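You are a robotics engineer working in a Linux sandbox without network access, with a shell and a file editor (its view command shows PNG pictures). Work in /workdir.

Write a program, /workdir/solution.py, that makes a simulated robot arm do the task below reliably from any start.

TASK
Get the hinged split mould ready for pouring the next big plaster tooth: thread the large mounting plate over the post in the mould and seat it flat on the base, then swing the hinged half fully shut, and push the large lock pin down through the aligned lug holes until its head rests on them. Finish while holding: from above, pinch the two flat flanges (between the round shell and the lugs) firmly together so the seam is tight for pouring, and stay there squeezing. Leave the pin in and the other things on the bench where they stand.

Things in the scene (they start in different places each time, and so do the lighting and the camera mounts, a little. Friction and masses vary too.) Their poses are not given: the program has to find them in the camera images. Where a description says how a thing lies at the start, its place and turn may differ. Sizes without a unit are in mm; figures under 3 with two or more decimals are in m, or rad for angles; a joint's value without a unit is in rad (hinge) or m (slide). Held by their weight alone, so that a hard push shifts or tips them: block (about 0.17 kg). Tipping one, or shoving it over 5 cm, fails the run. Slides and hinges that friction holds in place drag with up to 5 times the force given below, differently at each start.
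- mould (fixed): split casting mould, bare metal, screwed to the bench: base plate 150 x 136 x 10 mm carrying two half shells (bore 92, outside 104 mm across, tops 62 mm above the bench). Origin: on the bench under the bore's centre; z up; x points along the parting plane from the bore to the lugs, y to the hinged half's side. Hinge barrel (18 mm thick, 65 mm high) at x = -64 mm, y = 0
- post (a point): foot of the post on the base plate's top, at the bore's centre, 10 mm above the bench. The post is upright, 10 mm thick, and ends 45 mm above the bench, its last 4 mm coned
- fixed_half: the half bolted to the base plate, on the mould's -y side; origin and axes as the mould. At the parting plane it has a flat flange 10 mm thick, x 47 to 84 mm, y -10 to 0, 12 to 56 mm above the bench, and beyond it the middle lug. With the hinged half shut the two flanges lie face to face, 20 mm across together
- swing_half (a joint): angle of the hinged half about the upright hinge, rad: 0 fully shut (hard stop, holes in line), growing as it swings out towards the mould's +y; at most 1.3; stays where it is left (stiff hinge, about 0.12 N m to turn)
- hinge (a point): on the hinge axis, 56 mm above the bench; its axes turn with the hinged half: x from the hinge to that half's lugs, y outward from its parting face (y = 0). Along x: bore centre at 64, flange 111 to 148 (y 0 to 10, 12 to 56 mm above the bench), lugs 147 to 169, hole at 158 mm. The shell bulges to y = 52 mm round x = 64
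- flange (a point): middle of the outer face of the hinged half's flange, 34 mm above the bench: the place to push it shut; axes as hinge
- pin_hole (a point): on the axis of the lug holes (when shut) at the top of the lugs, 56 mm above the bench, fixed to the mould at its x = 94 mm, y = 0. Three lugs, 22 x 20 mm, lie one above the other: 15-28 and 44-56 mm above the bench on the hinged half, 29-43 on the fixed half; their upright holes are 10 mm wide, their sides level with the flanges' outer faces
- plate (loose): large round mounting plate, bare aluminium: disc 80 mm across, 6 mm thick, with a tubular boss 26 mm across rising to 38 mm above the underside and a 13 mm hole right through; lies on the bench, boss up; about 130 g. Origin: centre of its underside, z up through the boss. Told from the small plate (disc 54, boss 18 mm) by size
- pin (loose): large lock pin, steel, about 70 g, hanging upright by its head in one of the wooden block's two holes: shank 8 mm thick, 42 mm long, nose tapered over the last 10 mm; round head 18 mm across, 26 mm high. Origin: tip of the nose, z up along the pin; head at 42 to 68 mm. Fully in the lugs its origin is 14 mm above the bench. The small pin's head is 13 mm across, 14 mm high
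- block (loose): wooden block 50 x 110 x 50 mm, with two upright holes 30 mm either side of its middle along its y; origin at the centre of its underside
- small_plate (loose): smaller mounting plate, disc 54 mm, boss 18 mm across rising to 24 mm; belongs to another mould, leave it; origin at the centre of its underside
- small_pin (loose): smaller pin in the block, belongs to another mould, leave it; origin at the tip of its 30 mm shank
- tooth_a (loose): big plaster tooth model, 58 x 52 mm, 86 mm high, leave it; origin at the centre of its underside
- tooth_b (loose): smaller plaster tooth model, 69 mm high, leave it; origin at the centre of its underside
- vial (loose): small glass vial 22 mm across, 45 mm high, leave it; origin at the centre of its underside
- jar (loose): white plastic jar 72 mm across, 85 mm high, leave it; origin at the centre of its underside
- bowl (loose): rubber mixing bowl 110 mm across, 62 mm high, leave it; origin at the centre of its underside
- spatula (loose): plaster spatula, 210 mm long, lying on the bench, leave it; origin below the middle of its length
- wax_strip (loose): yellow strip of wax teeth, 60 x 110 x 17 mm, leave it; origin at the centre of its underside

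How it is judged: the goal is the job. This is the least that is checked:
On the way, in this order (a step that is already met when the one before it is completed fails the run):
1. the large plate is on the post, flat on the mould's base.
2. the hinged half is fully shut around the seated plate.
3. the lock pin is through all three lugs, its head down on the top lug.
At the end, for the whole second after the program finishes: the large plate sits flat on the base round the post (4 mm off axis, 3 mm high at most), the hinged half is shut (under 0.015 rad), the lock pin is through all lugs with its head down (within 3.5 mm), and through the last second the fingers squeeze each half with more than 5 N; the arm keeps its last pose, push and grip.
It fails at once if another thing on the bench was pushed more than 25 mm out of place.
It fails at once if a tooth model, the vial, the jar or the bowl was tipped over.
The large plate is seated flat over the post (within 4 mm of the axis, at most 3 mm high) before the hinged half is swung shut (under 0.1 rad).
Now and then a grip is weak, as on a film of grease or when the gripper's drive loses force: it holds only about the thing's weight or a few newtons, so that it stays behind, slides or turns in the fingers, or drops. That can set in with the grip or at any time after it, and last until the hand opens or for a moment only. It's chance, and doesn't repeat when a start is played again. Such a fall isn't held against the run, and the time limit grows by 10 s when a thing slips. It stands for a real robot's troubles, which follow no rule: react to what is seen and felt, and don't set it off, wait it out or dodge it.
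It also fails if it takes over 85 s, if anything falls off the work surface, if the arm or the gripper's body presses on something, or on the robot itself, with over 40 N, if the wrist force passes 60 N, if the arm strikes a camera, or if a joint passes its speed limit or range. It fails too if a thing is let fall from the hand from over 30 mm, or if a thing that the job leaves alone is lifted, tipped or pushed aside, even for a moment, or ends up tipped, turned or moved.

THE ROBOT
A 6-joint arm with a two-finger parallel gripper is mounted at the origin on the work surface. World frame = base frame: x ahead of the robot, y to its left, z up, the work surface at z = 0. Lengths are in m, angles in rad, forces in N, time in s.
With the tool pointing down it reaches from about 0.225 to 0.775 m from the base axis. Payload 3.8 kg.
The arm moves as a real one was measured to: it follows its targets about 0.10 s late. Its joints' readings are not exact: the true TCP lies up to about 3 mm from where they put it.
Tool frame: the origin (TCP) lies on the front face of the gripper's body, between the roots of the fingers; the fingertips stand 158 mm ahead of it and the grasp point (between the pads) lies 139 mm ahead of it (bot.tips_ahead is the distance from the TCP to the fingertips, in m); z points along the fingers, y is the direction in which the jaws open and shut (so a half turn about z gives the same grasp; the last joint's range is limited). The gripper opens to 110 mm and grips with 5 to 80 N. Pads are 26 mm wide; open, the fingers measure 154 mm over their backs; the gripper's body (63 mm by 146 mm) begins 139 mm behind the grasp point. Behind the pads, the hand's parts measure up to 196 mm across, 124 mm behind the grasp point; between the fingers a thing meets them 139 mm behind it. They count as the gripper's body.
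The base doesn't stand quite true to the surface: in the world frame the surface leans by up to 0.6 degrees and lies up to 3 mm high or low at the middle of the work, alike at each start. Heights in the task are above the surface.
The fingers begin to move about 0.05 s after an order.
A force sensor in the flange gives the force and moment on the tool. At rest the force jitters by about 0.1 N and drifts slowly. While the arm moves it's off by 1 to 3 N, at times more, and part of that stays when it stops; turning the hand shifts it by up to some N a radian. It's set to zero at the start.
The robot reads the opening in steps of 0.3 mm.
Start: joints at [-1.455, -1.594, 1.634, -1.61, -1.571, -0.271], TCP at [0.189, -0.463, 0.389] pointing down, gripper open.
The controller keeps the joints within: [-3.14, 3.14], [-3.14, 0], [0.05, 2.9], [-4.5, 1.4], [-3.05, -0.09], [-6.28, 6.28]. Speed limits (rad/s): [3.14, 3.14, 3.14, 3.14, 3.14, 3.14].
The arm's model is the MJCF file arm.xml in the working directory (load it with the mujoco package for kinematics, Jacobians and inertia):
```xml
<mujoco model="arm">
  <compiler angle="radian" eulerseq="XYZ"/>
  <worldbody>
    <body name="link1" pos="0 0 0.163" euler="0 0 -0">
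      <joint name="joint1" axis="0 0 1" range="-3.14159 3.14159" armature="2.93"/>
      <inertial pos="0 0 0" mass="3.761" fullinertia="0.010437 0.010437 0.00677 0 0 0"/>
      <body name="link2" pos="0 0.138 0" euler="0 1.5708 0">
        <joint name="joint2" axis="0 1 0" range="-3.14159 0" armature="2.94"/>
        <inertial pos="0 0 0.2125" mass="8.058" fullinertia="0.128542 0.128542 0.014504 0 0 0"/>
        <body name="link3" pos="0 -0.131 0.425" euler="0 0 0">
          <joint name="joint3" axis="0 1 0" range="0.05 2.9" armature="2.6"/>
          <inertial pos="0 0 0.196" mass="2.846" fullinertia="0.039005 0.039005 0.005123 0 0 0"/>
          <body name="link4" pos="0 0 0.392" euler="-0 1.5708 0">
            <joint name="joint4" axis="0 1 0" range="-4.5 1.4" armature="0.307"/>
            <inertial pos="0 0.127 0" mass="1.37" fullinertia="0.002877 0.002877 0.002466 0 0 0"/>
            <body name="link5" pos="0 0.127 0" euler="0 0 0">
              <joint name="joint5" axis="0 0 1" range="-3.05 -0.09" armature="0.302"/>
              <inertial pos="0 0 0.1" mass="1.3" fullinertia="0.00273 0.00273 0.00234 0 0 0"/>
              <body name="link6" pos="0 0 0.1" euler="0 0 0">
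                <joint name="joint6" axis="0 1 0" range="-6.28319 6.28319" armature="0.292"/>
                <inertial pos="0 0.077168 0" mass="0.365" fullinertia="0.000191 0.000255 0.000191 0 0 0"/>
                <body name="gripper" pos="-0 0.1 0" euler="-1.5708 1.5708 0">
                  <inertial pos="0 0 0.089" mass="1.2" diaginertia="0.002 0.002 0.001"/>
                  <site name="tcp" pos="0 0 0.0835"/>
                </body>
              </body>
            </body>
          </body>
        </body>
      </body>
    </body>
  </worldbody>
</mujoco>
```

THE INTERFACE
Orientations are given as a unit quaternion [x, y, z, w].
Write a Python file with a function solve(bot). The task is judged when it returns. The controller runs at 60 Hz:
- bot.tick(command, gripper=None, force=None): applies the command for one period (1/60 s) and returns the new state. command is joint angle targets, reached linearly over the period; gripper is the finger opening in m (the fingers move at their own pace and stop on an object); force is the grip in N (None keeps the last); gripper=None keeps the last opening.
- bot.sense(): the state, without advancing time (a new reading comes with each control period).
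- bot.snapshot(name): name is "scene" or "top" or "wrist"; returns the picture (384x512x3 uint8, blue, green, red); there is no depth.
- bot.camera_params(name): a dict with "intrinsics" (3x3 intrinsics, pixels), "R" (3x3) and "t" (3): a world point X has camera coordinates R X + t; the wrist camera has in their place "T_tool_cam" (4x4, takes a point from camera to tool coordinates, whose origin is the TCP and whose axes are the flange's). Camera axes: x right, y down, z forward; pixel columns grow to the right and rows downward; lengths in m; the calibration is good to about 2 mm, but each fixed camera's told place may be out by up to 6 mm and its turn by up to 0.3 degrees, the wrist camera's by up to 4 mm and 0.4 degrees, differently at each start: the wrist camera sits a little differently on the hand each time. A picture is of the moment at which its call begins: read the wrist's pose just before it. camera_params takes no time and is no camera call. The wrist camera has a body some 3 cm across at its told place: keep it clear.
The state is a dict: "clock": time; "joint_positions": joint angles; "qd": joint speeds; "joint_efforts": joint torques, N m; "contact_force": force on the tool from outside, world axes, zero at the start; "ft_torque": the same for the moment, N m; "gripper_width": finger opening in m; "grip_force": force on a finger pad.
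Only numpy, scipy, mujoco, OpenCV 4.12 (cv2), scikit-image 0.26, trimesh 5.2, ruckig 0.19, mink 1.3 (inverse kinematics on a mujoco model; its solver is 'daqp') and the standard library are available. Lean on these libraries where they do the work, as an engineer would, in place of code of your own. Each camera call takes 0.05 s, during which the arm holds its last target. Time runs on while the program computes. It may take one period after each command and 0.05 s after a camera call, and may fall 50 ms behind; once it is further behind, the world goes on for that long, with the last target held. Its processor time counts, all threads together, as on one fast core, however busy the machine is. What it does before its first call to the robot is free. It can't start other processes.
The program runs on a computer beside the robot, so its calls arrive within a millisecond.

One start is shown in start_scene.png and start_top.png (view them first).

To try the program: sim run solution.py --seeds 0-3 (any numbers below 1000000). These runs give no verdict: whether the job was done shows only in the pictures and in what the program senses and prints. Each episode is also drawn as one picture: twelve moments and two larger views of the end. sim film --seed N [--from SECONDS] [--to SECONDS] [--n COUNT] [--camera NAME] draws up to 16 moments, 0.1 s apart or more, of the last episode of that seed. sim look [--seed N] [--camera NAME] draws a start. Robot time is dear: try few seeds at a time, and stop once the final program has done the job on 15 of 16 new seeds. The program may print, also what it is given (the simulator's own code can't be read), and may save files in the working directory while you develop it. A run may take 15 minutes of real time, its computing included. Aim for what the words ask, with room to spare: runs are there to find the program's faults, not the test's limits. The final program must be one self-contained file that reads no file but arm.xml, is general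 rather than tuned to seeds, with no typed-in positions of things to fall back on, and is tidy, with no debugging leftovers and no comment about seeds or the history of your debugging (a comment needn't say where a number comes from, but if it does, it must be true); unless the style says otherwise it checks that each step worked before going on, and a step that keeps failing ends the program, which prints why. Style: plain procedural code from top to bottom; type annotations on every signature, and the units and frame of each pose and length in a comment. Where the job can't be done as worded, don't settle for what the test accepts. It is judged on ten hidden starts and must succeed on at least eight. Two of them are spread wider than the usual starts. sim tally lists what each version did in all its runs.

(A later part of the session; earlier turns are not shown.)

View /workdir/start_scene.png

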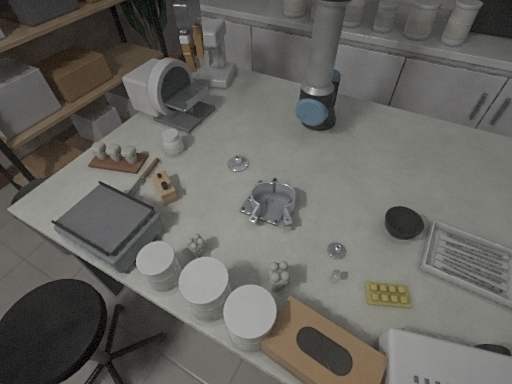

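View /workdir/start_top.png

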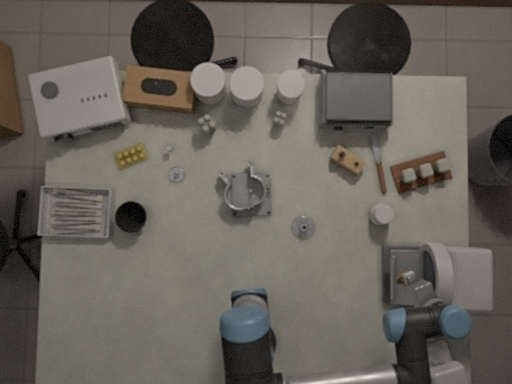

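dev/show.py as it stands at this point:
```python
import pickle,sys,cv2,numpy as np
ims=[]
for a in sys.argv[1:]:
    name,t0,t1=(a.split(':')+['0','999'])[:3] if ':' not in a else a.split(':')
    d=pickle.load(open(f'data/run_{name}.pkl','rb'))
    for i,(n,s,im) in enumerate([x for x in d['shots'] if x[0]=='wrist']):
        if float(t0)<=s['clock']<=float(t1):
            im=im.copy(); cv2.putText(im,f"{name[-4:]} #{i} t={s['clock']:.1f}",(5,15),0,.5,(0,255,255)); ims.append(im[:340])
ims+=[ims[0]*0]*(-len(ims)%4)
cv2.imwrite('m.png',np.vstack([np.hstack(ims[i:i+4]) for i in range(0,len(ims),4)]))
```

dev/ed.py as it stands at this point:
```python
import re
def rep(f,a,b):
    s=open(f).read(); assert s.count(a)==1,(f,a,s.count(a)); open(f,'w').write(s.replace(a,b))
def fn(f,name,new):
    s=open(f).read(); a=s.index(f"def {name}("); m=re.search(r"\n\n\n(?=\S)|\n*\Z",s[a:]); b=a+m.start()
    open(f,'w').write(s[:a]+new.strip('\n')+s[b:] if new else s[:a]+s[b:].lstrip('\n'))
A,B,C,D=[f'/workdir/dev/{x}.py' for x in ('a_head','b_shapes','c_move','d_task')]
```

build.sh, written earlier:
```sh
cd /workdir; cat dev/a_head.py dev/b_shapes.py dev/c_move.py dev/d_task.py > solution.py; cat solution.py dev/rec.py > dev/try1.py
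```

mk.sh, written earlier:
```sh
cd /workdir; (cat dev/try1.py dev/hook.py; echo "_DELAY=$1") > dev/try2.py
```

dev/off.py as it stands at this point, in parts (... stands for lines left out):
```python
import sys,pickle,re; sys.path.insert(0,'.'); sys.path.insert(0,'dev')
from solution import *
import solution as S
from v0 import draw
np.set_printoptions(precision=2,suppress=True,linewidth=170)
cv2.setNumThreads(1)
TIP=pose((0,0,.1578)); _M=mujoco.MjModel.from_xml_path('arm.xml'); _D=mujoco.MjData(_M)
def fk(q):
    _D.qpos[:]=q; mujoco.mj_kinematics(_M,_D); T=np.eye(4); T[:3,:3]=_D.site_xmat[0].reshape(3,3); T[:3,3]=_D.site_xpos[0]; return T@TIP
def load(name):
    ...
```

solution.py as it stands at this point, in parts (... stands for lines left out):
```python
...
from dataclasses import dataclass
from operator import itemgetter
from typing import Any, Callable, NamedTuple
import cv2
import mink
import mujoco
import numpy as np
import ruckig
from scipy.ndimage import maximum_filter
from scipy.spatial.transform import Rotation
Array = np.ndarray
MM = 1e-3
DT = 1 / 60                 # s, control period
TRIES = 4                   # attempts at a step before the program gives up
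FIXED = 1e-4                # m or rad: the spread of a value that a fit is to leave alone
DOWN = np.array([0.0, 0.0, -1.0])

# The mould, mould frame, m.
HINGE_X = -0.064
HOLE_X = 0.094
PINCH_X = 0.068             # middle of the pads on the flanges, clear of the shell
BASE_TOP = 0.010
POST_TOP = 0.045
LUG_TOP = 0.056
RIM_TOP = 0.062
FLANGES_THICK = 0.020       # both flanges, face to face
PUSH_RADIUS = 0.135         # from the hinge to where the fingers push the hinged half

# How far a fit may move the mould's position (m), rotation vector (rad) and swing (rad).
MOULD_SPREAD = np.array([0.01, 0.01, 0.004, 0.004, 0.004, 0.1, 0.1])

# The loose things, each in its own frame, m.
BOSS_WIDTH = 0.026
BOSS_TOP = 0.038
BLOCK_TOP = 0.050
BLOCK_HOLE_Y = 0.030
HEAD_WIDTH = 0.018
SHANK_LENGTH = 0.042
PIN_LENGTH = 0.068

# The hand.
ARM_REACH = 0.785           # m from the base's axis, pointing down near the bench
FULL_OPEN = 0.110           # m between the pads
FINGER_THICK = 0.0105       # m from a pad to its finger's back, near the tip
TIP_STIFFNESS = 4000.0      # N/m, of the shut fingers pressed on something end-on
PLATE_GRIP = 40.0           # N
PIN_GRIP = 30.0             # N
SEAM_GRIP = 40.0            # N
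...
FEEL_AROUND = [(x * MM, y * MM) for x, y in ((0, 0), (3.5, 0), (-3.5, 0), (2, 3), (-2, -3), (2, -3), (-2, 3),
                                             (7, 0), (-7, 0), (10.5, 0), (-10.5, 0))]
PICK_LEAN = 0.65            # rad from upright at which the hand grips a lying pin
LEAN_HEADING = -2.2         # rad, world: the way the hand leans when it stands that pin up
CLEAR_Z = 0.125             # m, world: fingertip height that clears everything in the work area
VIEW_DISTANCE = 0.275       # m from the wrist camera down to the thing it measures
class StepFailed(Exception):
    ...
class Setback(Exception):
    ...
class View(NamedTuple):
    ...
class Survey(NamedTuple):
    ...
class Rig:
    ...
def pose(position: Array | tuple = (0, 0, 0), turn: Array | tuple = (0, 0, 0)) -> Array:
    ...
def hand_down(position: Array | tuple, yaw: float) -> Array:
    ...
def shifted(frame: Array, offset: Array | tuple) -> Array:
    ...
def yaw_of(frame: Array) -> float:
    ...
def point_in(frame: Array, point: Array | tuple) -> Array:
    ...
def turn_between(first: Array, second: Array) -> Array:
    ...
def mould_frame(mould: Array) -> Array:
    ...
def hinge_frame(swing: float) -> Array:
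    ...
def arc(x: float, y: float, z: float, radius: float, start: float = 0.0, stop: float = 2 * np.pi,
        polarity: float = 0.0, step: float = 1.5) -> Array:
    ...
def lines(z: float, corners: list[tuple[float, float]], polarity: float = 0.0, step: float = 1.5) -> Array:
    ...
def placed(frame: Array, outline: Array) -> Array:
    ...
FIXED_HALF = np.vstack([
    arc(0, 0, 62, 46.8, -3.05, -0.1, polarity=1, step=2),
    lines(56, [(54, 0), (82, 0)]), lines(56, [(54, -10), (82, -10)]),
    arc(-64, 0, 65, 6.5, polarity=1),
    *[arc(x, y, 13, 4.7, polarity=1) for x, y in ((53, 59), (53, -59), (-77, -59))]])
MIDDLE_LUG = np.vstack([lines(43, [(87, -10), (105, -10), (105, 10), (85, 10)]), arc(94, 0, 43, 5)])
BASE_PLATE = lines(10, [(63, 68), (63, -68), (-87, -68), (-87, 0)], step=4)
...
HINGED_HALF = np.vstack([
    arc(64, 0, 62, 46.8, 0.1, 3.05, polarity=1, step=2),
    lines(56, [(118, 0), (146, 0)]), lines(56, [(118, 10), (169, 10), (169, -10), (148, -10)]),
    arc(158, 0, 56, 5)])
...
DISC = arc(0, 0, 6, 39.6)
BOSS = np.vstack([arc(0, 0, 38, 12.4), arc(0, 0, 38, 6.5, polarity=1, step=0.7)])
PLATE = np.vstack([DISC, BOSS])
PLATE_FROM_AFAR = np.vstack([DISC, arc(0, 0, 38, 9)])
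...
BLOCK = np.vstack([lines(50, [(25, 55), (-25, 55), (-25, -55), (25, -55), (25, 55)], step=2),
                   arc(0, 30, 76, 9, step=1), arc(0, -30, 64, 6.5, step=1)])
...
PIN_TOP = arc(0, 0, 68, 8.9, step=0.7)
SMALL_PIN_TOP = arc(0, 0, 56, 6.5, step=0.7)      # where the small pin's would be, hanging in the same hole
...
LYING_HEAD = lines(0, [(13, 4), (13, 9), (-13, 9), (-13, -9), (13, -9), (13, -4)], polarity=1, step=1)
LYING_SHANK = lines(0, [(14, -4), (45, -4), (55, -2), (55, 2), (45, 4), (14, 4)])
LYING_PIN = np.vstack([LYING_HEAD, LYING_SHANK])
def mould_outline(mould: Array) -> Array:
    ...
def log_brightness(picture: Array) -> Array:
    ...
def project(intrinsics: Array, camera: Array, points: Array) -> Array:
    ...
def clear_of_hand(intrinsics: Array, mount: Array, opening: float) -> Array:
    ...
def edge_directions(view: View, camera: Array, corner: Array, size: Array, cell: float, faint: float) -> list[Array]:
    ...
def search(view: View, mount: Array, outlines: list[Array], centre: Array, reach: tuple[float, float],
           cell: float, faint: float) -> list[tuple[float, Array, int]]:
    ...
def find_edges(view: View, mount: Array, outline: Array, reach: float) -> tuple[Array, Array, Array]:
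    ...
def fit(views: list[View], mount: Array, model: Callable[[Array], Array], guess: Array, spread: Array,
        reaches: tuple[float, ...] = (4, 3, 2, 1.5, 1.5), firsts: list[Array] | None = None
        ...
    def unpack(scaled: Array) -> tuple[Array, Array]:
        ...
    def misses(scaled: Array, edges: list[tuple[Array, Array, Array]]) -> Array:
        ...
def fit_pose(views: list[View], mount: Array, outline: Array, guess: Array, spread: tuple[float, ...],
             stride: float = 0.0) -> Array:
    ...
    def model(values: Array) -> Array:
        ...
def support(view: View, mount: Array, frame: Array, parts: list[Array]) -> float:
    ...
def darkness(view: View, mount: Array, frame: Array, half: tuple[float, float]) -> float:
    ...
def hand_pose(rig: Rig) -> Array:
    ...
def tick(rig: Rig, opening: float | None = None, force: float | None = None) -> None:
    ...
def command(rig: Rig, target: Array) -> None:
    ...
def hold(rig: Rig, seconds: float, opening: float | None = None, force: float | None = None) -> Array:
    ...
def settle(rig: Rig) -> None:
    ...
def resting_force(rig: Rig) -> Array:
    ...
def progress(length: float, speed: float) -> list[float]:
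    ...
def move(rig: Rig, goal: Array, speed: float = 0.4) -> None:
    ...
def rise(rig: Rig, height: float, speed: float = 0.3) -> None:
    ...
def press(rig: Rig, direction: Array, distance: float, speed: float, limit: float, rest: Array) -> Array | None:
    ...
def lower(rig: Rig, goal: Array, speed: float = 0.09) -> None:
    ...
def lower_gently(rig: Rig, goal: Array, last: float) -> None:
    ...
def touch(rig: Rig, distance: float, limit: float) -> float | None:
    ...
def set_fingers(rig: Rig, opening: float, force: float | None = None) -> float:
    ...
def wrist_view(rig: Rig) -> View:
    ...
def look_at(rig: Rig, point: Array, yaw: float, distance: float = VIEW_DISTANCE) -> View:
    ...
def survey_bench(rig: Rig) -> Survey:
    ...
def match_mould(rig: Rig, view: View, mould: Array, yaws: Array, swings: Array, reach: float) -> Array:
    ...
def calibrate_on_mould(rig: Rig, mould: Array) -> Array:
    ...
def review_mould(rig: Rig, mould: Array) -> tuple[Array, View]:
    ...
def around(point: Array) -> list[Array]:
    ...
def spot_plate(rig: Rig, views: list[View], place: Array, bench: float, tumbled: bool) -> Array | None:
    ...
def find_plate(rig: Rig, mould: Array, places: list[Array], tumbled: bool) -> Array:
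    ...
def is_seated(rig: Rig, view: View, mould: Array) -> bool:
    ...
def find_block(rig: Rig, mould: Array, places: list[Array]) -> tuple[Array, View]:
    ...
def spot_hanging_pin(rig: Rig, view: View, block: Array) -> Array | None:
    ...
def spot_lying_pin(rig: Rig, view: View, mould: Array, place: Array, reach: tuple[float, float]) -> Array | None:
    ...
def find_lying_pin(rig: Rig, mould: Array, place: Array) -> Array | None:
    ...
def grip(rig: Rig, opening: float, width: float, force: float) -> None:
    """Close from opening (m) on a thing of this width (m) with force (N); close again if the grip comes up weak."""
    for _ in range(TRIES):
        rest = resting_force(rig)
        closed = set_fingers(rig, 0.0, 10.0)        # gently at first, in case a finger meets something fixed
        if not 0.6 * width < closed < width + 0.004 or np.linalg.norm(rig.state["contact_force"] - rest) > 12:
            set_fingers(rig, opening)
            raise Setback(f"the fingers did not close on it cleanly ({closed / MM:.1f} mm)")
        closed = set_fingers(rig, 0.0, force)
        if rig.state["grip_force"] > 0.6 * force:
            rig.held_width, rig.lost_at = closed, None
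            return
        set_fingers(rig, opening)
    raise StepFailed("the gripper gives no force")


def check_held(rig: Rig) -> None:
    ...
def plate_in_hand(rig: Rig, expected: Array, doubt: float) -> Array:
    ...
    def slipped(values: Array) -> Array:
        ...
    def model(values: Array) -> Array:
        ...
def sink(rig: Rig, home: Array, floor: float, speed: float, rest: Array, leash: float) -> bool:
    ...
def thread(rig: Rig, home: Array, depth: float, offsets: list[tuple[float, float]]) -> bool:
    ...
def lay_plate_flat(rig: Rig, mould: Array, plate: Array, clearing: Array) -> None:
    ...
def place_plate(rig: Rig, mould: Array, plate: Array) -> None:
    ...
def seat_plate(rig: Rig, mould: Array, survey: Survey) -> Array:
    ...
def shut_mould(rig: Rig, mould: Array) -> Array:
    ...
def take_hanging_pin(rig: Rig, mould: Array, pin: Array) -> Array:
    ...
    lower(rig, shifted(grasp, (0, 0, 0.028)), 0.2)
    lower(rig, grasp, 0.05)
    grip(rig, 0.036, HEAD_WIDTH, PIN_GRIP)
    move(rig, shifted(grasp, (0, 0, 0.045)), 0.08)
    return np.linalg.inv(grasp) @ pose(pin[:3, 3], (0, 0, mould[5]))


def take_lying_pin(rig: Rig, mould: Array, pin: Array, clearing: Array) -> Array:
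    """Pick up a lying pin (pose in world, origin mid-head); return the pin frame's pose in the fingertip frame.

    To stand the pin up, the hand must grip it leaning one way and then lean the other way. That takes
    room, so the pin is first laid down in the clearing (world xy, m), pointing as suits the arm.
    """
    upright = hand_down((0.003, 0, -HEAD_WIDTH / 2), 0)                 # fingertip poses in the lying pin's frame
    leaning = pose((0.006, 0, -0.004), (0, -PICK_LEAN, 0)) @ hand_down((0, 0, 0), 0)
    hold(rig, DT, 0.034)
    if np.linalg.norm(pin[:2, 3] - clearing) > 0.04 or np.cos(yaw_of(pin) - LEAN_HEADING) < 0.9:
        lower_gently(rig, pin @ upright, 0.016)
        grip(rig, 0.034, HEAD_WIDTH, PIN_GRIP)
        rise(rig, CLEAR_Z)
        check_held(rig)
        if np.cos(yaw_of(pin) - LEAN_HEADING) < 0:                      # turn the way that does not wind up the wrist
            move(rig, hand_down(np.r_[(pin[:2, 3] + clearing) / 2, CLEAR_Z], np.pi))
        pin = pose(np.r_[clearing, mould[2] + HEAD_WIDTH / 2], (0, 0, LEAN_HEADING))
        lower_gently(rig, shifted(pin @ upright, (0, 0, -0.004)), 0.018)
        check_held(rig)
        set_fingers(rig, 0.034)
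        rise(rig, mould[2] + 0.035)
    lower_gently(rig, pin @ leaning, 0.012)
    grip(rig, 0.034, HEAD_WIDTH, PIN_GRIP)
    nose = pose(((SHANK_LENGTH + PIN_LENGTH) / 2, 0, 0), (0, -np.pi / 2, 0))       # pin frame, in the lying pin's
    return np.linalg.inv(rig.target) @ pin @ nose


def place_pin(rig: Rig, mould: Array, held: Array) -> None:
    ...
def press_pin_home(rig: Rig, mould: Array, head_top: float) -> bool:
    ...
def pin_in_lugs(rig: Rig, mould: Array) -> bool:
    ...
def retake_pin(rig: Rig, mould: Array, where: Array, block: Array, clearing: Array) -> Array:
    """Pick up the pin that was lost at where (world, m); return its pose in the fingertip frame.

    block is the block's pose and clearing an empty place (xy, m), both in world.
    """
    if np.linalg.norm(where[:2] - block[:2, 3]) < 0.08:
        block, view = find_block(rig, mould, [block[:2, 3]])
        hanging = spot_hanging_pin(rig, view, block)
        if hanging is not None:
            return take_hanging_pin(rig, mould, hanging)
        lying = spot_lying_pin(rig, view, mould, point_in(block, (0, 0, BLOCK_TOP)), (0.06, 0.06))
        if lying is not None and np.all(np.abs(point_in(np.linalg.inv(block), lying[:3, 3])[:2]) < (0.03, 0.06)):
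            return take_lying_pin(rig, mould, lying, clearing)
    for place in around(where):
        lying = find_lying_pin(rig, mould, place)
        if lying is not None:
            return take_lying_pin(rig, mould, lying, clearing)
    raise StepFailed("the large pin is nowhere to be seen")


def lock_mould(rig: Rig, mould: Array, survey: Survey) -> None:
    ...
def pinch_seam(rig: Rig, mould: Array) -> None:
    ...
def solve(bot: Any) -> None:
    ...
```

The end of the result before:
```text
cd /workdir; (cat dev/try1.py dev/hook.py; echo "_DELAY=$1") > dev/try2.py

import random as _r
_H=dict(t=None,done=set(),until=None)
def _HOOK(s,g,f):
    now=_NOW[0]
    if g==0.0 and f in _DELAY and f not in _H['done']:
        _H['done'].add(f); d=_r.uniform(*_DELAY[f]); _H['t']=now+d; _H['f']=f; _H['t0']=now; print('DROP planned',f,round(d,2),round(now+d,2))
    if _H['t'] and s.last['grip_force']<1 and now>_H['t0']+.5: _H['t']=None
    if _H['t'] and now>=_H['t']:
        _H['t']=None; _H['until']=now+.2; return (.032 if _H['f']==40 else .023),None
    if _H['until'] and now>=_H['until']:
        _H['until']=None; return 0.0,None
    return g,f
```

```bash
cd /workdir; sh dev/mk.sh "{30.0:(1.8,2.2)}"; sim run dev/try2.py --seeds 9,16 2>&1 | tail -40
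```

```text
seed 9: ran (55.41 s, 2.44 s of it while the program computed)
  peaks (forces smoothed over 0.04 s; joint_speed as a share of its limit): {'wrist_N': 29.99, 'joint_speed': 0.63}
  printed:
    plate seated at 21.9 s
    mould shut (-0.001 rad) at 28.6 s
    DROP planned 30.0 1.99 34.84
    pin: it slipped out of the fingers
    pin: the hand met something on its way down
    pin: the hand met something on its way down
    pin: the hand met something on its way down
    stopped: the large pin would not go home in the lugs
    data/run_223757482
seed 16: ran (53.4 s, 2.53 s of it while the program computed)
  peaks (forces smoothed over 0.04 s; joint_speed as a share of its limit): {'wrist_N': 26.01, 'joint_speed': 0.6}
  printed:
    plate seated at 22.1 s
    mould shut (-0.002 rad) at 28.7 s
    DROP planned 30.0 1.9 34.96
    pin: it slipped out of the fingers
    pin: the hand met something on its way down
    pin: the hand met something on its way down
    pin: the hand met something on its way down
    stopped: the large pin would not go home in the lugs
    data/run_223752295
seed 9 drawn, picture: /workdir/pics/film_30_9.png
seed 16 drawn, picture: /workdir/pics/film_30_16.png
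2 run
```

```bash
cd /workdir; python dev/show.py 223757482:33:43 223752295:33:43; grep -v -e darkness -e support data/run_223757482.txt | tail -7;  grep -v -e darkness -e support data/run_223752295.txt | tail -7
```

View /workdir/m.png

```text
31.49 press (np.float64(39.1), None, array([ 623.6, -218. ,   84.2])) v=0.2 lim=8.0 peak=2.4
32.48 press (np.float64(28.0), None, array([ 623.6, -218. ,   56.2])) v=0.05 lim=8.0 peak=2.3
32.84 set_fingers ((0.0, 10.0), 15.5, 10.0)
33.04 set_fingers ((0.0, 30.0), 14.7, 30.0)
40.15 press (np.float64(92.9), array([6.2, 0.6, 9. ]), array([691.5,  34.9,  50.5])) v=0.15 lim=8.0 peak=15.0
46.64 press (np.float64(93.0), array([7.6, 1.7, 9. ]), array([691.6,  34.8,  45.7])) v=0.15 lim=8.0 peak=14.1
53.32 press (np.float64(92.9), array([7.7, 1.1, 8.8]), array([691.7,  35.1,  40.7])) v=0.15 lim=8.0 peak=14.3
31.71 press (np.float64(38.4), None, array([ 589.7, -254.1,   84.5])) v=0.2 lim=8.0 peak=2.7
32.69 press (np.float64(28.0), None, array([ 589.7, -254.1,   56.5])) v=0.05 lim=8.0 peak=1.8
33.06 set_fingers ((0.0, 10.0), 15.5, 10.0)
33.26 set_fingers ((0.0, 30.0), 14.7, 30.0)
39.99 press (np.float64(93.1), array([-0.8, -6.9,  4.5]), array([668.5, -83.5,  40.5])) v=0.15 lim=8.0 peak=8.3
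45.77 press (np.float64(93.1), array([-1. , -8.1,  2.5]), array([668.5, -83.6,  38.1])) v=0.15 lim=8.0 peak=10.2
51.42 press (np.float64(93.1), array([ 0.3, -6.2,  5.6]), array([668.4, -83.6,  40.5])) v=0.15 lim=8.0 peak=8.4
```

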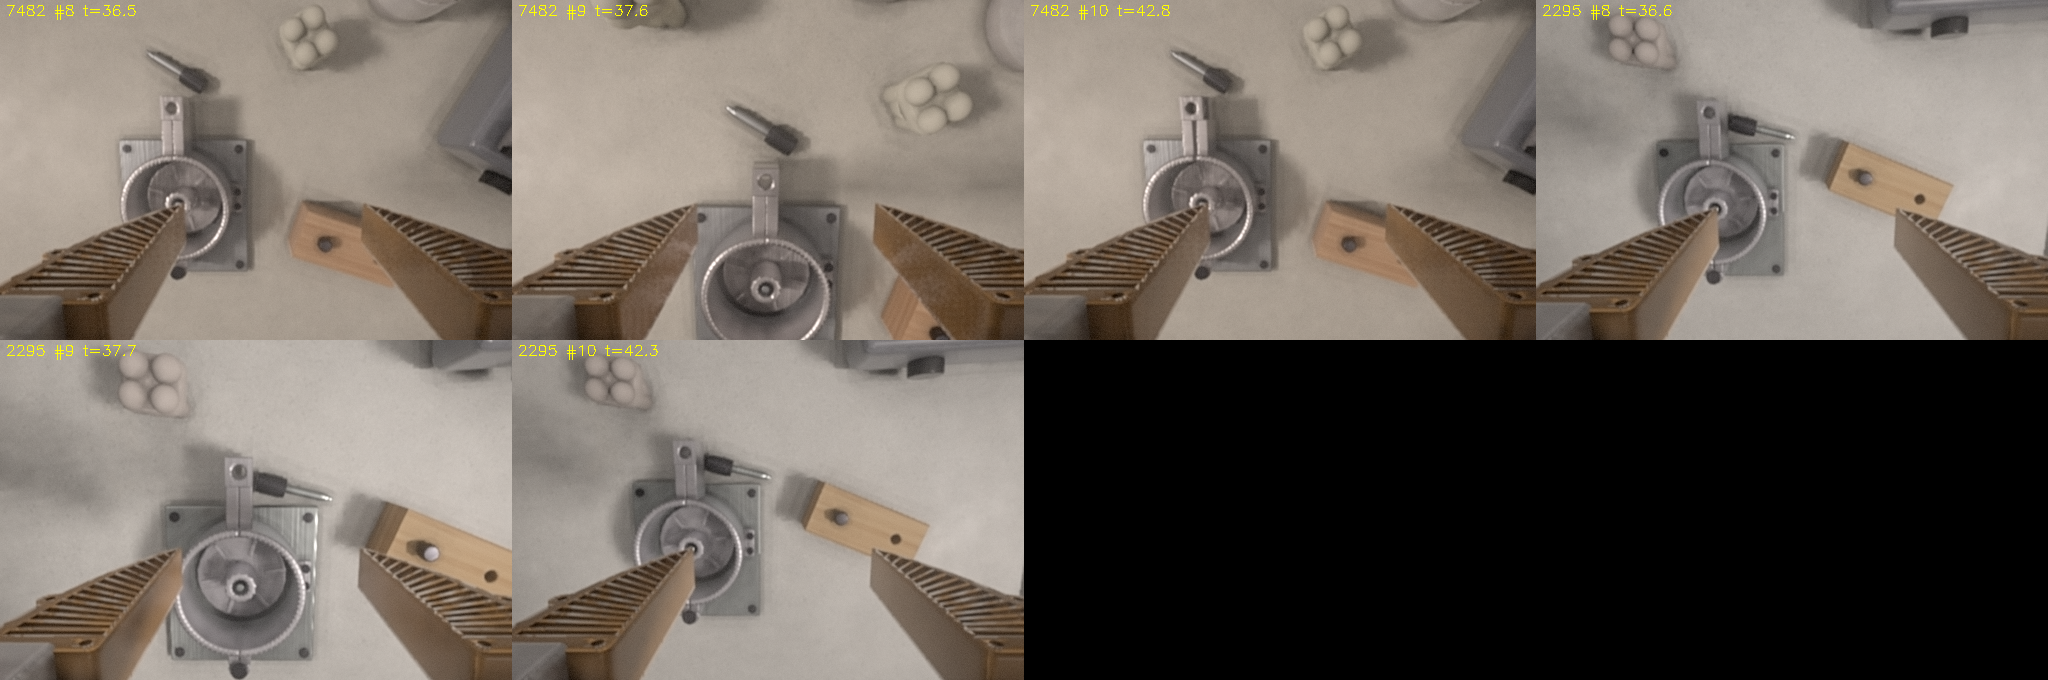

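```bash
cd /workdir; cat > dev/e41.py <<'E'
from ed import *
rep(A,"HEAD_WIDTH = 0.018\n","HEAD_WIDTH = 0.018\nSHANK_WIDTH = 0.008\n")
rep(A,"BASE_TOP = 0.010\n","SHELL_RADIUS = 0.052\nBASE_TOP = 0.010\n")
rep(D,"if not 0.6 * width < closed","if not 0.5 * width < closed")
fn(D,"take_lying_pin",'''def room_beside_mould(mould: Array, grasp: Array, opening: float) -> float:
    """Least level gap (m) between the shut mould and the fingers, open this wide (m) at the pose grasp (world)."""
    back = opening / 2 + 1.5 * FINGER_THICK         # m from the middle to a finger's back, at the lugs' height
    local = np.linalg.inv(mould_frame(mould)) @ grasp
    x, y, _ = np.transpose([point_in(local, (along, across, 0)) for along in (-0.013, 0, 0.013)
                            for across in (-back, -opening / 2, opening / 2, back)])
    to_ridge = np.hypot(x - np.clip(x, HINGE_X - 0.009, HOLE_X + 0.011), np.maximum(abs(y) - FLANGES_THICK / 2, 0))
    return float(min(to_ridge.min(), np.hypot(x, y).min() - SHELL_RADIUS))


def take_lying_pin(rig: Rig, mould: Array, pin: Array, clearing: Array) -> Array:
    """Pick up a lying pin (pose in world, origin mid-head); return the pin frame's pose in the fingertip frame.

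    To stand the pin up, the hand must grip it leaning one way and then lean the other way. That takes
    room, so the pin is first laid down in the clearing (world xy, m), pointing as suits the arm.
    """
    if np.linalg.norm(pin[:2, 3] - clearing) > 0.04 or np.cos(yaw_of(pin) - LEAN_HEADING) < 0.9:
        # Fingertip poses in the lying pin's frame and the widths gripped (m); the first with room enough is taken.
        grasps = [(hand_down((along, 0, -HEAD_WIDTH / 2), 0), HEAD_WIDTH if along < 0.02 else SHANK_WIDTH)
                  for along in (0.003, 0.014, -0.01, 0.029, 0.038)]
        upright, width = max(grasps, key=lambda g: min(room_beside_mould(mould, pin @ g[0], g[1] + 0.016), 0.004))
        hold(rig, DT, width + 0.016)
        lower_gently(rig, pin @ upright, 0.016)
        grip(rig, width + 0.016, width, PIN_GRIP)
        rise(rig, CLEAR_Z)
        check_held(rig)
        if np.cos(yaw_of(pin) - LEAN_HEADING) < 0:                      # turn the way that does not wind up the wrist
            move(rig, hand_down(np.r_[(pin[:2, 3] + clearing) / 2, CLEAR_Z], np.pi))
        pin = pose(np.r_[clearing, mould[2] + HEAD_WIDTH / 2], (0, 0, LEAN_HEADING))
        lower_gently(rig, shifted(pin @ upright, (0, 0, -0.004)), 0.018)
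        check_held(rig)
        set_fingers(rig, 0.034)
        rise(rig, mould[2] + 0.035)
    leaning = pose((0.006, 0, -0.004), (0, -PICK_LEAN, 0)) @ hand_down((0, 0, 0), 0)    # fingertips, lying pin's frame
    hold(rig, DT, 0.034)
    lower_gently(rig, pin @ leaning, 0.012)
    grip(rig, 0.034, HEAD_WIDTH, PIN_GRIP)
    nose = pose(((SHANK_LENGTH + PIN_LENGTH) / 2, 0, 0), (0, -np.pi / 2, 0))       # pin frame, in the lying pin's
    return np.linalg.inv(rig.target) @ pin @ nose
''')
E
(cd dev; python e41.py); sh dev/build.sh; awk 'length>120' solution.py; grep -n "^def room_beside" -B3 -A14 solution.py | head -30; sh dev/mk.sh "{30.0:(1.85,2.05)}"; sim run dev/try2.py --seeds 9,16 2>&1 | tail -40
```

```text
946-    return np.linalg.inv(grasp) @ pose(pin[:3, 3], (0, 0, mould[5]))
947-
948-
949:def room_beside_mould(mould: Array, grasp: Array, opening: float) -> float:
950-    """Least level gap (m) between the shut mould and the fingers, open this wide (m) at the pose grasp (world)."""
951-    back = opening / 2 + 1.5 * FINGER_THICK         # m from the middle to a finger's back, at the lugs' height
952-    local = np.linalg.inv(mould_frame(mould)) @ grasp
953-    x, y, _ = np.transpose([point_in(local, (along, across, 0)) for along in (-0.013, 0, 0.013)
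954-                            for across in (-back, -opening / 2, opening / 2, back)])
955-    to_ridge = np.hypot(x - np.clip(x, HINGE_X - 0.009, HOLE_X + 0.011), np.maximum(abs(y) - FLANGES_THICK / 2, 0))
956-    return float(min(to_ridge.min(), np.hypot(x, y).min() - SHELL_RADIUS))
957-
958-
959-def take_lying_pin(rig: Rig, mould: Array, pin: Array, clearing: Array) -> Array:
960-    """Pick up a lying pin (pose in world, origin mid-head); return the pin frame's pose in the fingertip frame.
961-
962-    To stand the pin up, the hand must grip it leaning one way and then lean the other way. That takes
963-    room, so the pin is first laid down in the clearing (world xy, m), pointing as suits the arm.
seed 9: ran (47.84 s, 1.36 s of it while the program computed)
  peaks (forces smoothed over 0.04 s; joint_speed as a share of its limit): {'wrist_N': 29.56, 'joint_speed': 0.62}
  printed:
    plate seated at 22.0 s
    mould shut (-0.001 rad) at 28.6 s
    DROP planned 30.0 1.9 34.85
    pin home at 43.2 s
    seam: 40 N across 17.8 mm, 0.3 N uneven
    holding the seam at 46.4 s
    data/run_223923484
seed 16: ran (50.18 s, 3.54 s of it while the program computed)
  peaks (forces smoothed over 0.04 s; joint_speed as a share of its limit): {'wrist_N': 26.17, 'joint_speed': 0.6}
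  printed:
    plate seated at 22.2 s
    mould shut (-0.002 rad) at 28.8 s
    DROP planned 30.0 1.92 35.05
    pin: it slipped out of the fingers
    stopped: the large pin is nowhere to be seen
    data/run_223921632
seed 9 drawn, picture: /workdir/pics/film_32_9.png
seed 16 drawn, picture: /workdir/pics/film_32_16.png
2 run
```

```bash
cd /workdir; python dev/show.py 223923484:33:48 223921632:33:43; grep -v -e darkness  data/run_223923484.txt | tail -22;  grep -v -e darkness -e support data/run_223921632.txt | tail -4; grep -A1 darkness data/run_223921632.txt | grep -A1 "^3[67]" | head -30
```

View /workdir/m.png

View /workdir/pics/film_32_9.png

```text
30.06 support 0.27 (array([ 624. , -217.8,    9.4]), array([0., 0., 1.]), array([ 1., -0., -0.]))
30.06 support 0.30 (array([ 611.7, -158.7,    9.4]), array([-0.,  0.,  1.]), array([1., 0., 0.]))
30.06 support 0.75 (array([ 613.4, -159.2,    9.4]), array([ 0., -0.,  1.]), array([ 1.,  0., -0.]))
31.60 press (np.float64(39.0), None, array([ 623.5, -217.9,   84.4])) v=0.2 lim=8.0 peak=2.3
32.58 press (np.float64(28.0), None, array([ 623.5, -217.9,   56.4])) v=0.05 lim=8.0 peak=1.5
32.95 set_fingers ((0.0, 10.0), 15.5, 10.0)
33.20 set_fingers ((0.0, 30.0), 16.0, 4.9)
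33.50 set_fingers ((0.036,), 35.9, 0.0)
33.80 set_fingers ((0.0, 10.0), 15.0, 10.0)
34.00 set_fingers ((0.0, 30.0), 12.6, 30.0)
38.00 press (np.float64(23.0), None, array([660.3,  30.5, 107.3])) v=0.035 lim=5.0 peak=1.7
38.90 press (np.float64(11.0), None, array([660.3,  30.5,  96.3])) v=0.015 lim=5.0 peak=1.6
39.95 press (np.float64(30.0), None, array([660.3,  30.5,  66.3])) v=0.035 lim=5.0 peak=1.8
40.40 press (np.float64(7.0), array([-1.7,  0.1,  5. ]), array([660.3,  30.5,  62.5])) v=0.012 lim=5.0 peak=6.6
40.75 set_fingers ((0.036,), 35.9, 0.0)
41.57 set_fingers ((0.0, 20.0), 0.5, 0.0)
42.95 press (np.float64(24.2), array([ 0.3, -0.1,  8.5]), array([660.3,  30.5,  79.8])) v=0.015 lim=8.0 peak=9.1
42.95 touch 0.08191508759991845
43.55 set_fingers ((0.04,), 39.7, 0.0)
45.20 press (np.float64(66.5), None, array([637.3,  18.3,  21.3])) v=0.09 lim=8.0 peak=2.9
45.58 set_fingers ((0.0, 12.0), 19.3, 12.0)
46.17 set_fingers ((0.0, 40.0), 17.8, 40.0)
31.78 press (np.float64(38.4), None, array([ 589.7, -254.1,   84.5])) v=0.2 lim=8.0 peak=2.4
32.77 press (np.float64(28.0), None, array([ 589.7, -254.1,   56.5])) v=0.05 lim=8.0 peak=2.0
33.13 set_fingers ((0.0, 10.0), 15.5, 10.0)
33.33 set_fingers ((0.0, 30.0), 14.7, 30.1)
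36.63 darkness -18
36.63 support 0.06 (array([ 747.9, -220.3,    9.9]), array([ 0., -0.,  1.]), array([ 0.06, -1.  , -0.  ]))
36.63 darkness -35
36.63 support 0.04 (array([565.4,  32.2,   9.8]), array([ 0., -0.,  1.]), array([-0.37,  0.93,  0.  ]))
36.63 darkness -46
36.63 support 0.00 (array([ 551. , -307.4,   10.1]), array([0., 0., 1.]), array([-0.41, -0.91,  0.  ]))
36.63 darkness 7
36.63 support 0.24 (array([ 511. , -107.4,   10. ]), array([-0., -0.,  1.]), array([ 0.98, -0.18,  0.  ]))
36.63 darkness 3
36.63 support 0.29 (array([647.6,   7.3,  10. ]), array([ 0., -0.,  1.]), array([-0.98,  0.21,  0.  ]))
36.63 darkness -7
36.63 support 0.29 (array([ 635.2, -194.4,    9.9]), array([-0., -0.,  1.]), array([-0.31, -0.95, -0.  ]))
36.63 darkness 2
36.63 support 0.29 (array([687.8, -46.2,  10. ]), array([ 0., -0.,  1.]), array([-0.98,  0.18,  0.  ]))
36.63 darkness -12
36.63 support 0.22 (array([ 598. , -181.4,    9.9]), array([-0., -0.,  1.]), array([-0.54, -0.84, -0.  ]))
36.63 darkness 2
36.63 support 0.28 (array([ 523.4, -338.1,    9.9]), array([-0., -0.,  1.]), array([-0.32, -0.95, -0.  ]))
36.63 darkness 5
36.63 support 0.25 (array([ 638.4, -119.2,    9.9]), array([-0.,  0.,  1.]), array([-1.  , -0.07, -0.  ]))
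36.63 darkness -1
36.63 support 0.36 (array([ 589.9, -290.4,   10. ]), array([ 0., -0.,  1.]), array([ 0.53,  0.85, -0.  ]))
36.63 darkness -17
36.63 support 0.11 (array([776.6,  33. ,  10. ]), array([0., 0., 1.]), array([-0.95, -0.3 ,  0.  ]))
38.03 darkness 27
```

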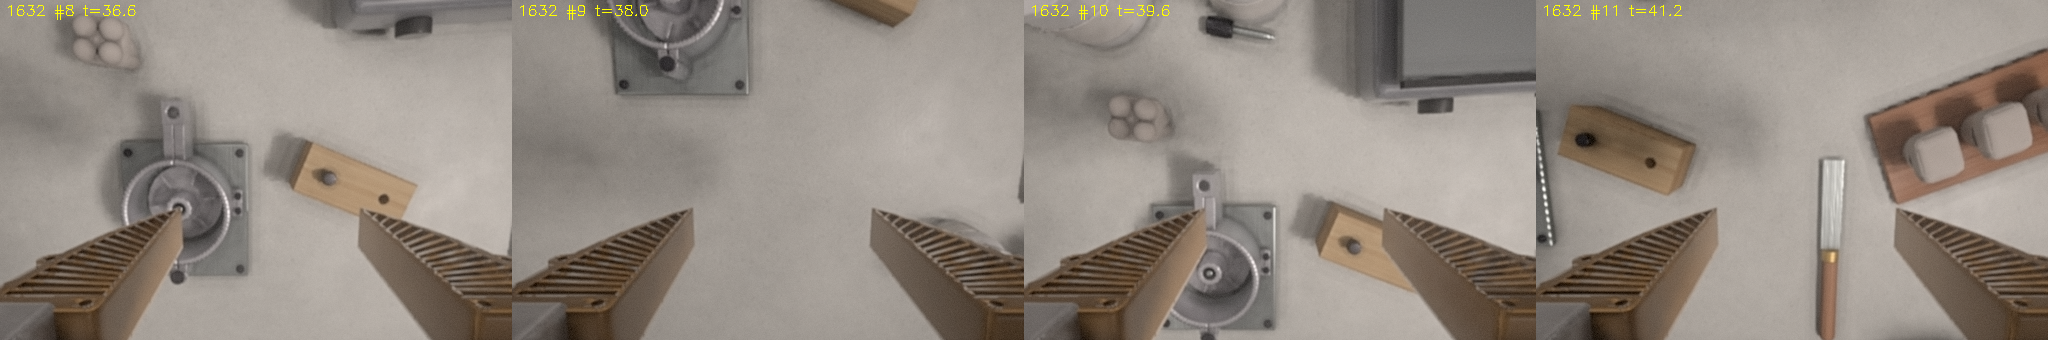

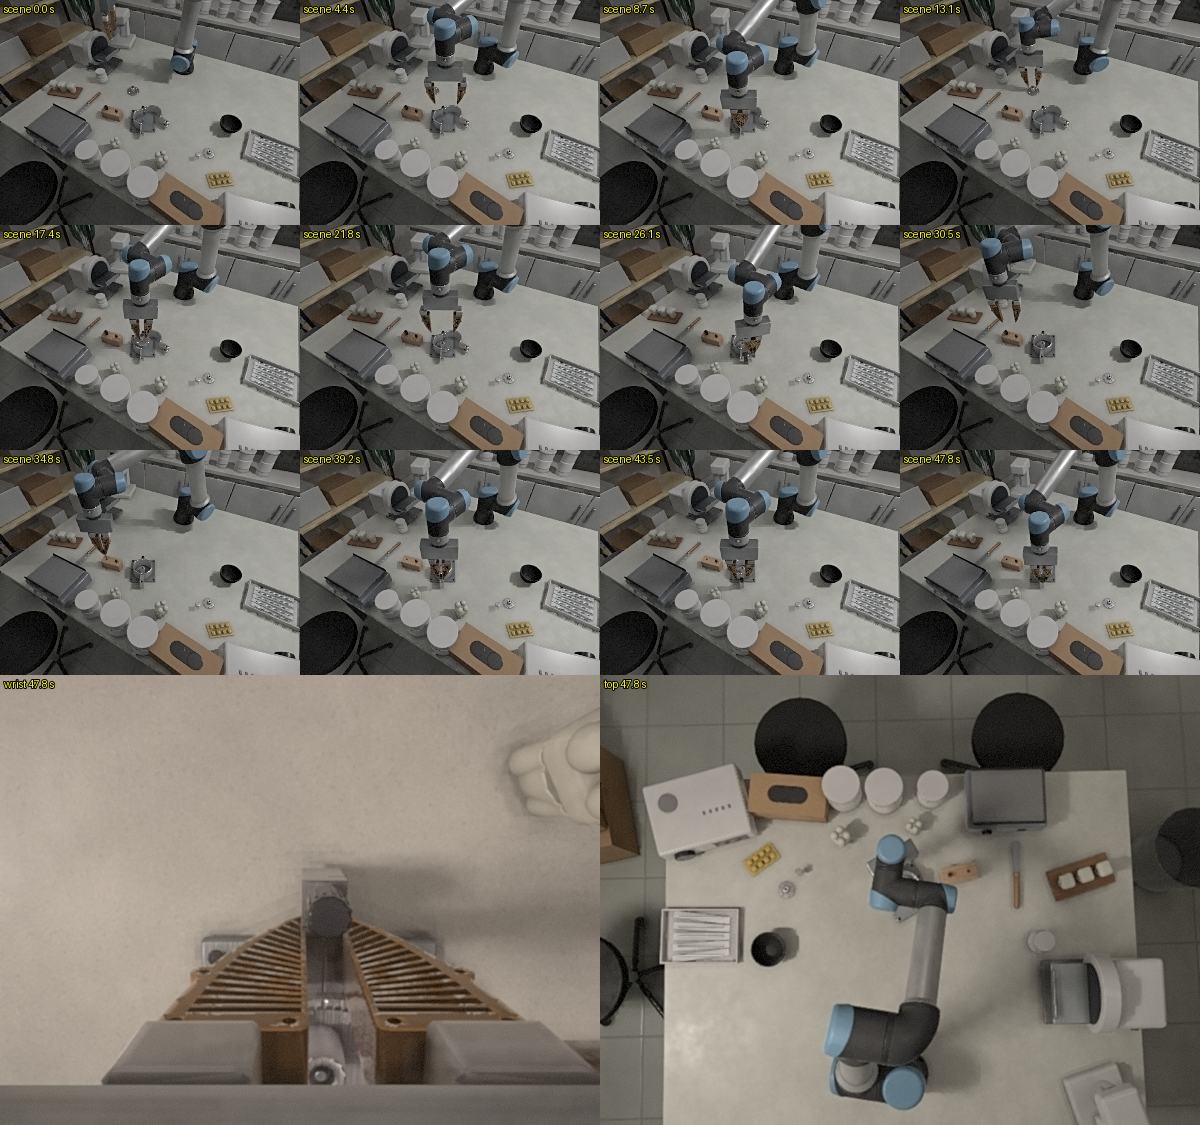

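```bash
cd /workdir; cat > dev/t41.py <<'E'
from off import *
for name,k in (('223757482',9),('223752295',9)):
    rig,g,V,I,S_=load(name)
    pl={'223757482':(.6915,.035),'223752295':(.6685,-.0835)}[name]
    pin=spot_lying_pin(rig,V[k],g,np.r_[pl,g[2]],(.08,.08))
    print(name,(np.linalg.inv(mould_frame(g))@pin)[:2,[3,0]].T*[[1000],[1]])
    for a in (0.003,0.014,-0.01,0.029,0.038):
        w=HEAD_WIDTH if a<.02 else SHANK_WIDTH
        print(a,round(1000*room_beside_mould(g,pin@hand_down((a,0,-.009),0),w+.016),1))
E
python dev/t41.py; sh dev/mk.sh "{30.0:(2.2,2.8)}"; sim run dev/try2.py --seeds 9,16,17,18 2>&1 | tail -60
```

```text
223757482 [[122.11 -13.44]
 [  0.5    0.87]]
0.003 0.0
0.014 0.0
-0.01 0.0
0.029 4.3
0.038 13.2
223752295 [[ 82.23 -22.47]
 [ -0.22  -0.98]]
0.003 0.0
0.014 0.6
-0.01 0.0
0.029 8.8
0.038 12.4
seed 9: ran (70.69 s, 1.57 s of it while the program computed)
  peaks (forces smoothed over 0.04 s; joint_speed as a share of its limit): {'wrist_N': 23.7, 'joint_speed': 0.62}
  printed:
    plate seated at 21.7 s
    mould shut (-0.001 rad) at 28.5 s
    DROP planned 30.0 2.57 35.37
    pin: it slipped out of the fingers
    pin home at 66.0 s
    seam: 40 N across 17.8 mm, 0.5 N uneven
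    holding the seam at 69.2 s
    data/run_224129732
seed 16: ran (53.01 s, 3.39 s of it while the program computed)
  peaks (forces smoothed over 0.04 s; joint_speed as a share of its limit): {'wrist_N': 25.68, 'joint_speed': 0.6}
  printed:
    plate seated at 22.0 s
    mould shut (-0.001 rad) at 28.6 s
    DROP planned 30.0 2.51 35.41
    pin: it slipped out of the fingers
    stopped: the large pin is nowhere to be seen
    data/run_224078507
seed 17: ran (47.44 s, 1.26 s of it while the program computed)
  peaks (forces smoothed over 0.04 s; joint_speed as a share of its limit): {'wrist_N': 25.72, 'joint_speed': 0.62}
  printed:
    plate seated at 21.8 s
    mould shut (-0.001 rad) at 27.8 s
    DROP planned 30.0 2.64 35.08
    pin: it slipped out of the fingers
    pin home at 42.8 s
    seam: 40 N across 17.8 mm, 0.9 N uneven
    holding the seam at 46.0 s
    data/run_224061959
seed 18: ran (48.72 s, 1.27 s of it while the program computed)
  peaks (forces smoothed over 0.04 s; joint_speed as a share of its limit): {'wrist_N': 25.3, 'joint_speed': 0.61}
  printed:
    plate seated at 22.0 s
    mould shut (0.005 rad) at 29.0 s
    DROP planned 30.0 2.58 36.23
    pin home at 44.1 s
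    seam: 40 N across 17.8 mm, 1.4 N uneven
    holding the seam at 47.3 s
    data/run_224071652
seed 9 drawn, picture: /workdir/pics/film_36_9.png
seed 16 drawn, picture: /workdir/pics/film_36_16.png
seed 17 drawn, picture: /workdir/pics/film_36_17.png
seed 18 drawn, picture: /workdir/pics/film_36_18.png
4 run
```

```bash
cd /workdir; python dev/show.py 224129732:33:48 224078507:33:43 224061959:33:43; grep -v -e darkness -e support data/run_224129732.txt | tail -28;  grep -v -e darkness -e support data/run_224071652.txt | tail -20
```

View /workdir/m.png

```text
32.45 press (np.float64(28.0), None, array([ 623.6, -218. ,   56.3])) v=0.05 lim=8.0 peak=2.7
32.80 set_fingers ((0.0, 10.0), 15.0, 10.0)
33.00 set_fingers ((0.0, 30.0), 12.6, 30.1)
36.98 press (np.float64(23.0), None, array([660.3,  30.3, 107.2])) v=0.035 lim=5.0 peak=1.8
43.39 press (np.float64(92.8), None, array([770.1,  26.3,  17.2])) v=0.15 lim=8.0 peak=2.4
44.31 press (16.0, None, array([770.1,  26.3,   1.2])) v=0.03 lim=4.0 peak=2.0
44.64 set_fingers ((0.0, 10.0), 15.2, 10.0)
44.84 set_fingers ((0.0, 30.0), 13.2, 30.0)
49.74 press (np.float64(109.8), None, array([368.2, 161.6,  15.2])) v=0.15 lim=8.0 peak=2.5
50.58 press (18.0, array([-2.9, -0.2, 10.2]), array([368.2, 161.6,   1.7])) v=0.03 lim=4.0 peak=20.2
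51.02 set_fingers ((0.034,), 33.8, 0.0)
53.06 press (np.float64(18.0), None, array([366.5, 159.1,  18.2])) v=0.15 lim=8.0 peak=1.8
53.84 press (12.0, None, array([366.5, 159.1,   6.2])) v=0.03 lim=4.0 peak=1.5
54.19 set_fingers ((0.0, 10.0), 15.2, 10.2)
54.39 set_fingers ((0.0, 30.0), 13.2, 30.0)
59.38 press (np.float64(23.0), None, array([662.7,  33.6, 109.2])) v=0.035 lim=5.0 peak=2.8
60.27 press (np.float64(11.0), None, array([662.7,  33.6,  98.2])) v=0.015 lim=5.0 peak=2.2
61.33 press (np.float64(30.0), None, array([662.7,  33.6,  68.2])) v=0.035 lim=5.0 peak=3.6
61.92 press (np.float64(7.0), array([-3.7, -3.4,  2.7]), array([662.7,  33.6,  62.5])) v=0.012 lim=5.0 peak=6.3
62.42 press (np.float64(1.5), None, array([662.1,  33.1,  61.2])) v=0.012 lim=5.0 peak=3.7
62.77 set_fingers ((0.036,), 35.9, 0.0)
64.59 set_fingers ((0.0, 20.0), 0.5, 0.0)
65.79 press (np.float64(21.0), array([-1.5,  0.1,  8.5]), array([660.3,  30.3,  79.4])) v=0.015 lim=8.0 peak=9.3
65.79 touch 0.0815589838072404
66.39 set_fingers ((0.04,), 39.7, 0.0)
68.04 press (np.float64(66.2), None, array([637.4,  18.2,  21.2])) v=0.09 lim=8.0 peak=2.1
68.42 set_fingers ((0.0, 12.0), 19.3, 12.0)
69.01 set_fingers ((0.0, 40.0), 17.8, 40.0)
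28.98 match_mould [549.1  54.    2.    7.8  -9.9  65.4   5.3]
32.30 press (np.float64(39.6), None, array([ 588.1, -266. ,   84.5])) v=0.2 lim=8.0 peak=2.8
33.28 press (np.float64(28.0), None, array([ 588.1, -266. ,   56.5])) v=0.05 lim=8.0 peak=2.3
33.65 set_fingers ((0.0, 10.0), 15.5, 10.0)
33.85 set_fingers ((0.0, 30.0), 14.7, 13.1)
34.15 set_fingers ((0.036,), 35.9, 0.0)
34.45 set_fingers ((0.0, 10.0), 15.0, 10.0)
34.65 set_fingers ((0.0, 30.0), 12.6, 30.0)
38.83 press (np.float64(23.0), None, array([642.3,  59.7, 107.3])) v=0.035 lim=5.0 peak=2.0
39.73 press (np.float64(11.0), None, array([642.3,  59.7,  96.3])) v=0.015 lim=5.0 peak=2.1
40.78 press (np.float64(30.0), None, array([642.3,  59.7,  66.3])) v=0.035 lim=5.0 peak=3.3
41.25 press (np.float64(7.0), array([0.7, 1.6, 5. ]), array([642.3,  59.7,  62.5])) v=0.012 lim=5.0 peak=7.3
41.60 set_fingers ((0.036,), 35.9, 0.0)
42.42 set_fingers ((0.0, 20.0), 0.5, 0.0)
43.82 press (np.float64(24.2), array([-0.7, -0.6,  7.9]), array([642.3,  59.7,  79.6])) v=0.015 lim=8.0 peak=9.2
43.82 touch 0.0816188757363209
44.42 set_fingers ((0.04,), 39.7, 0.0)
46.07 press (np.float64(66.3), None, array([616.4,  58. ,  21.3])) v=0.09 lim=8.0 peak=2.3
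46.45 set_fingers ((0.0, 12.0), 19.3, 12.0)
47.07 set_fingers ((0.0, 40.0), 17.8, 40.0)
```

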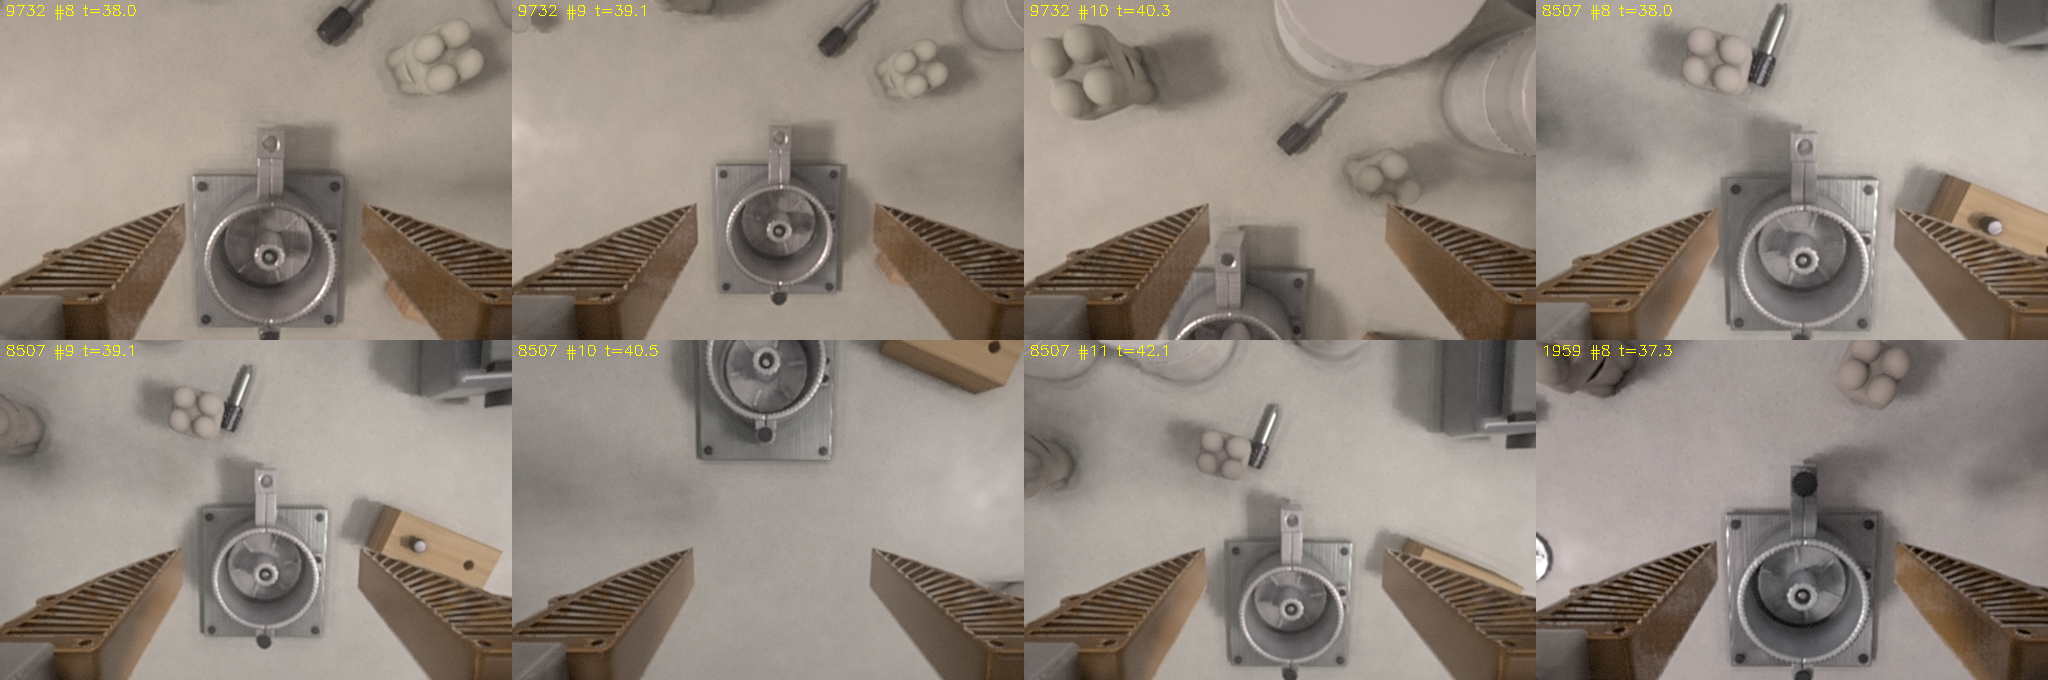

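```bash
cd /workdir; cat > dev/e42.py <<'E'
from ed import *
rep(D,"""        upright, width = max(grasps, key=lambda g: min(room_beside_mould(mould, pin @ g[0], g[1] + 0.016), 0.004))
""","""        rooms = [room_beside_mould(mould, pin @ grasp, width + 0.016) for grasp, width in grasps]
        upright, width = grasps[np.argmax(np.minimum(rooms, 0.004))]
""")
E
(cd dev; python e42.py); sh dev/build.sh; awk 'length>120' solution.py; grep -n -i -e lambda -e seed solution.py; python -c "import solution"; md5sum solution.py; sim run solution.py --seeds 100-103 2>&1 | tail -50
```

```text
a71db90152c7af0925cc8ff364b7ca51  solution.py
seed 100: ran (47.78 s, 1.31 s of it while the program computed)
  peaks (forces smoothed over 0.04 s; joint_speed as a share of its limit): {'wrist_N': 26.49, 'joint_speed': 0.61}
  printed:
    plate seated at 22.8 s
    mould shut (0.001 rad) at 30.0 s
    pin home at 43.3 s
    seam: 40 N across 17.8 mm, 0.4 N uneven
    holding the seam at 46.5 s
seed 101: ran (46.29 s, 1.29 s of it while the program computed)
  peaks (forces smoothed over 0.04 s; joint_speed as a share of its limit): {'wrist_N': 28.86, 'joint_speed': 0.62}
  printed:
    plate seated at 21.9 s
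    mould shut (-0.001 rad) at 27.9 s
    pin home at 42.1 s
    seam: 40 N across 17.8 mm, 1.1 N uneven
    holding the seam at 45.0 s
seed 102: ran (47.34 s, 1.29 s of it while the program computed)
  peaks (forces smoothed over 0.04 s; joint_speed as a share of its limit): {'wrist_N': 24.65, 'joint_speed': 0.61}
  printed:
    plate seated at 22.8 s
    mould shut (0.000 rad) at 29.4 s
    pin home at 43.1 s
    seam: 40 N across 17.8 mm, 0.1 N uneven
    holding the seam at 46.0 s
seed 103: ran (46.88 s, 1.32 s of it while the program computed)
  peaks (forces smoothed over 0.04 s; joint_speed as a share of its limit): {'wrist_N': 27.95, 'joint_speed': 0.62}
  printed:
    plate seated at 22.0 s
    mould shut (0.000 rad) at 28.8 s
    pin home at 42.7 s
    seam: 40 N across 17.8 mm, 1.2 N uneven
    holding the seam at 45.6 s
seed 100 drawn, picture: /workdir/pics/film_40_100.png
seed 101 drawn, picture: /workdir/pics/film_40_101.png
seed 102 drawn, picture: /workdir/pics/film_40_102.png
seed 103 drawn, picture: /workdir/pics/film_40_103.png
4 run
```

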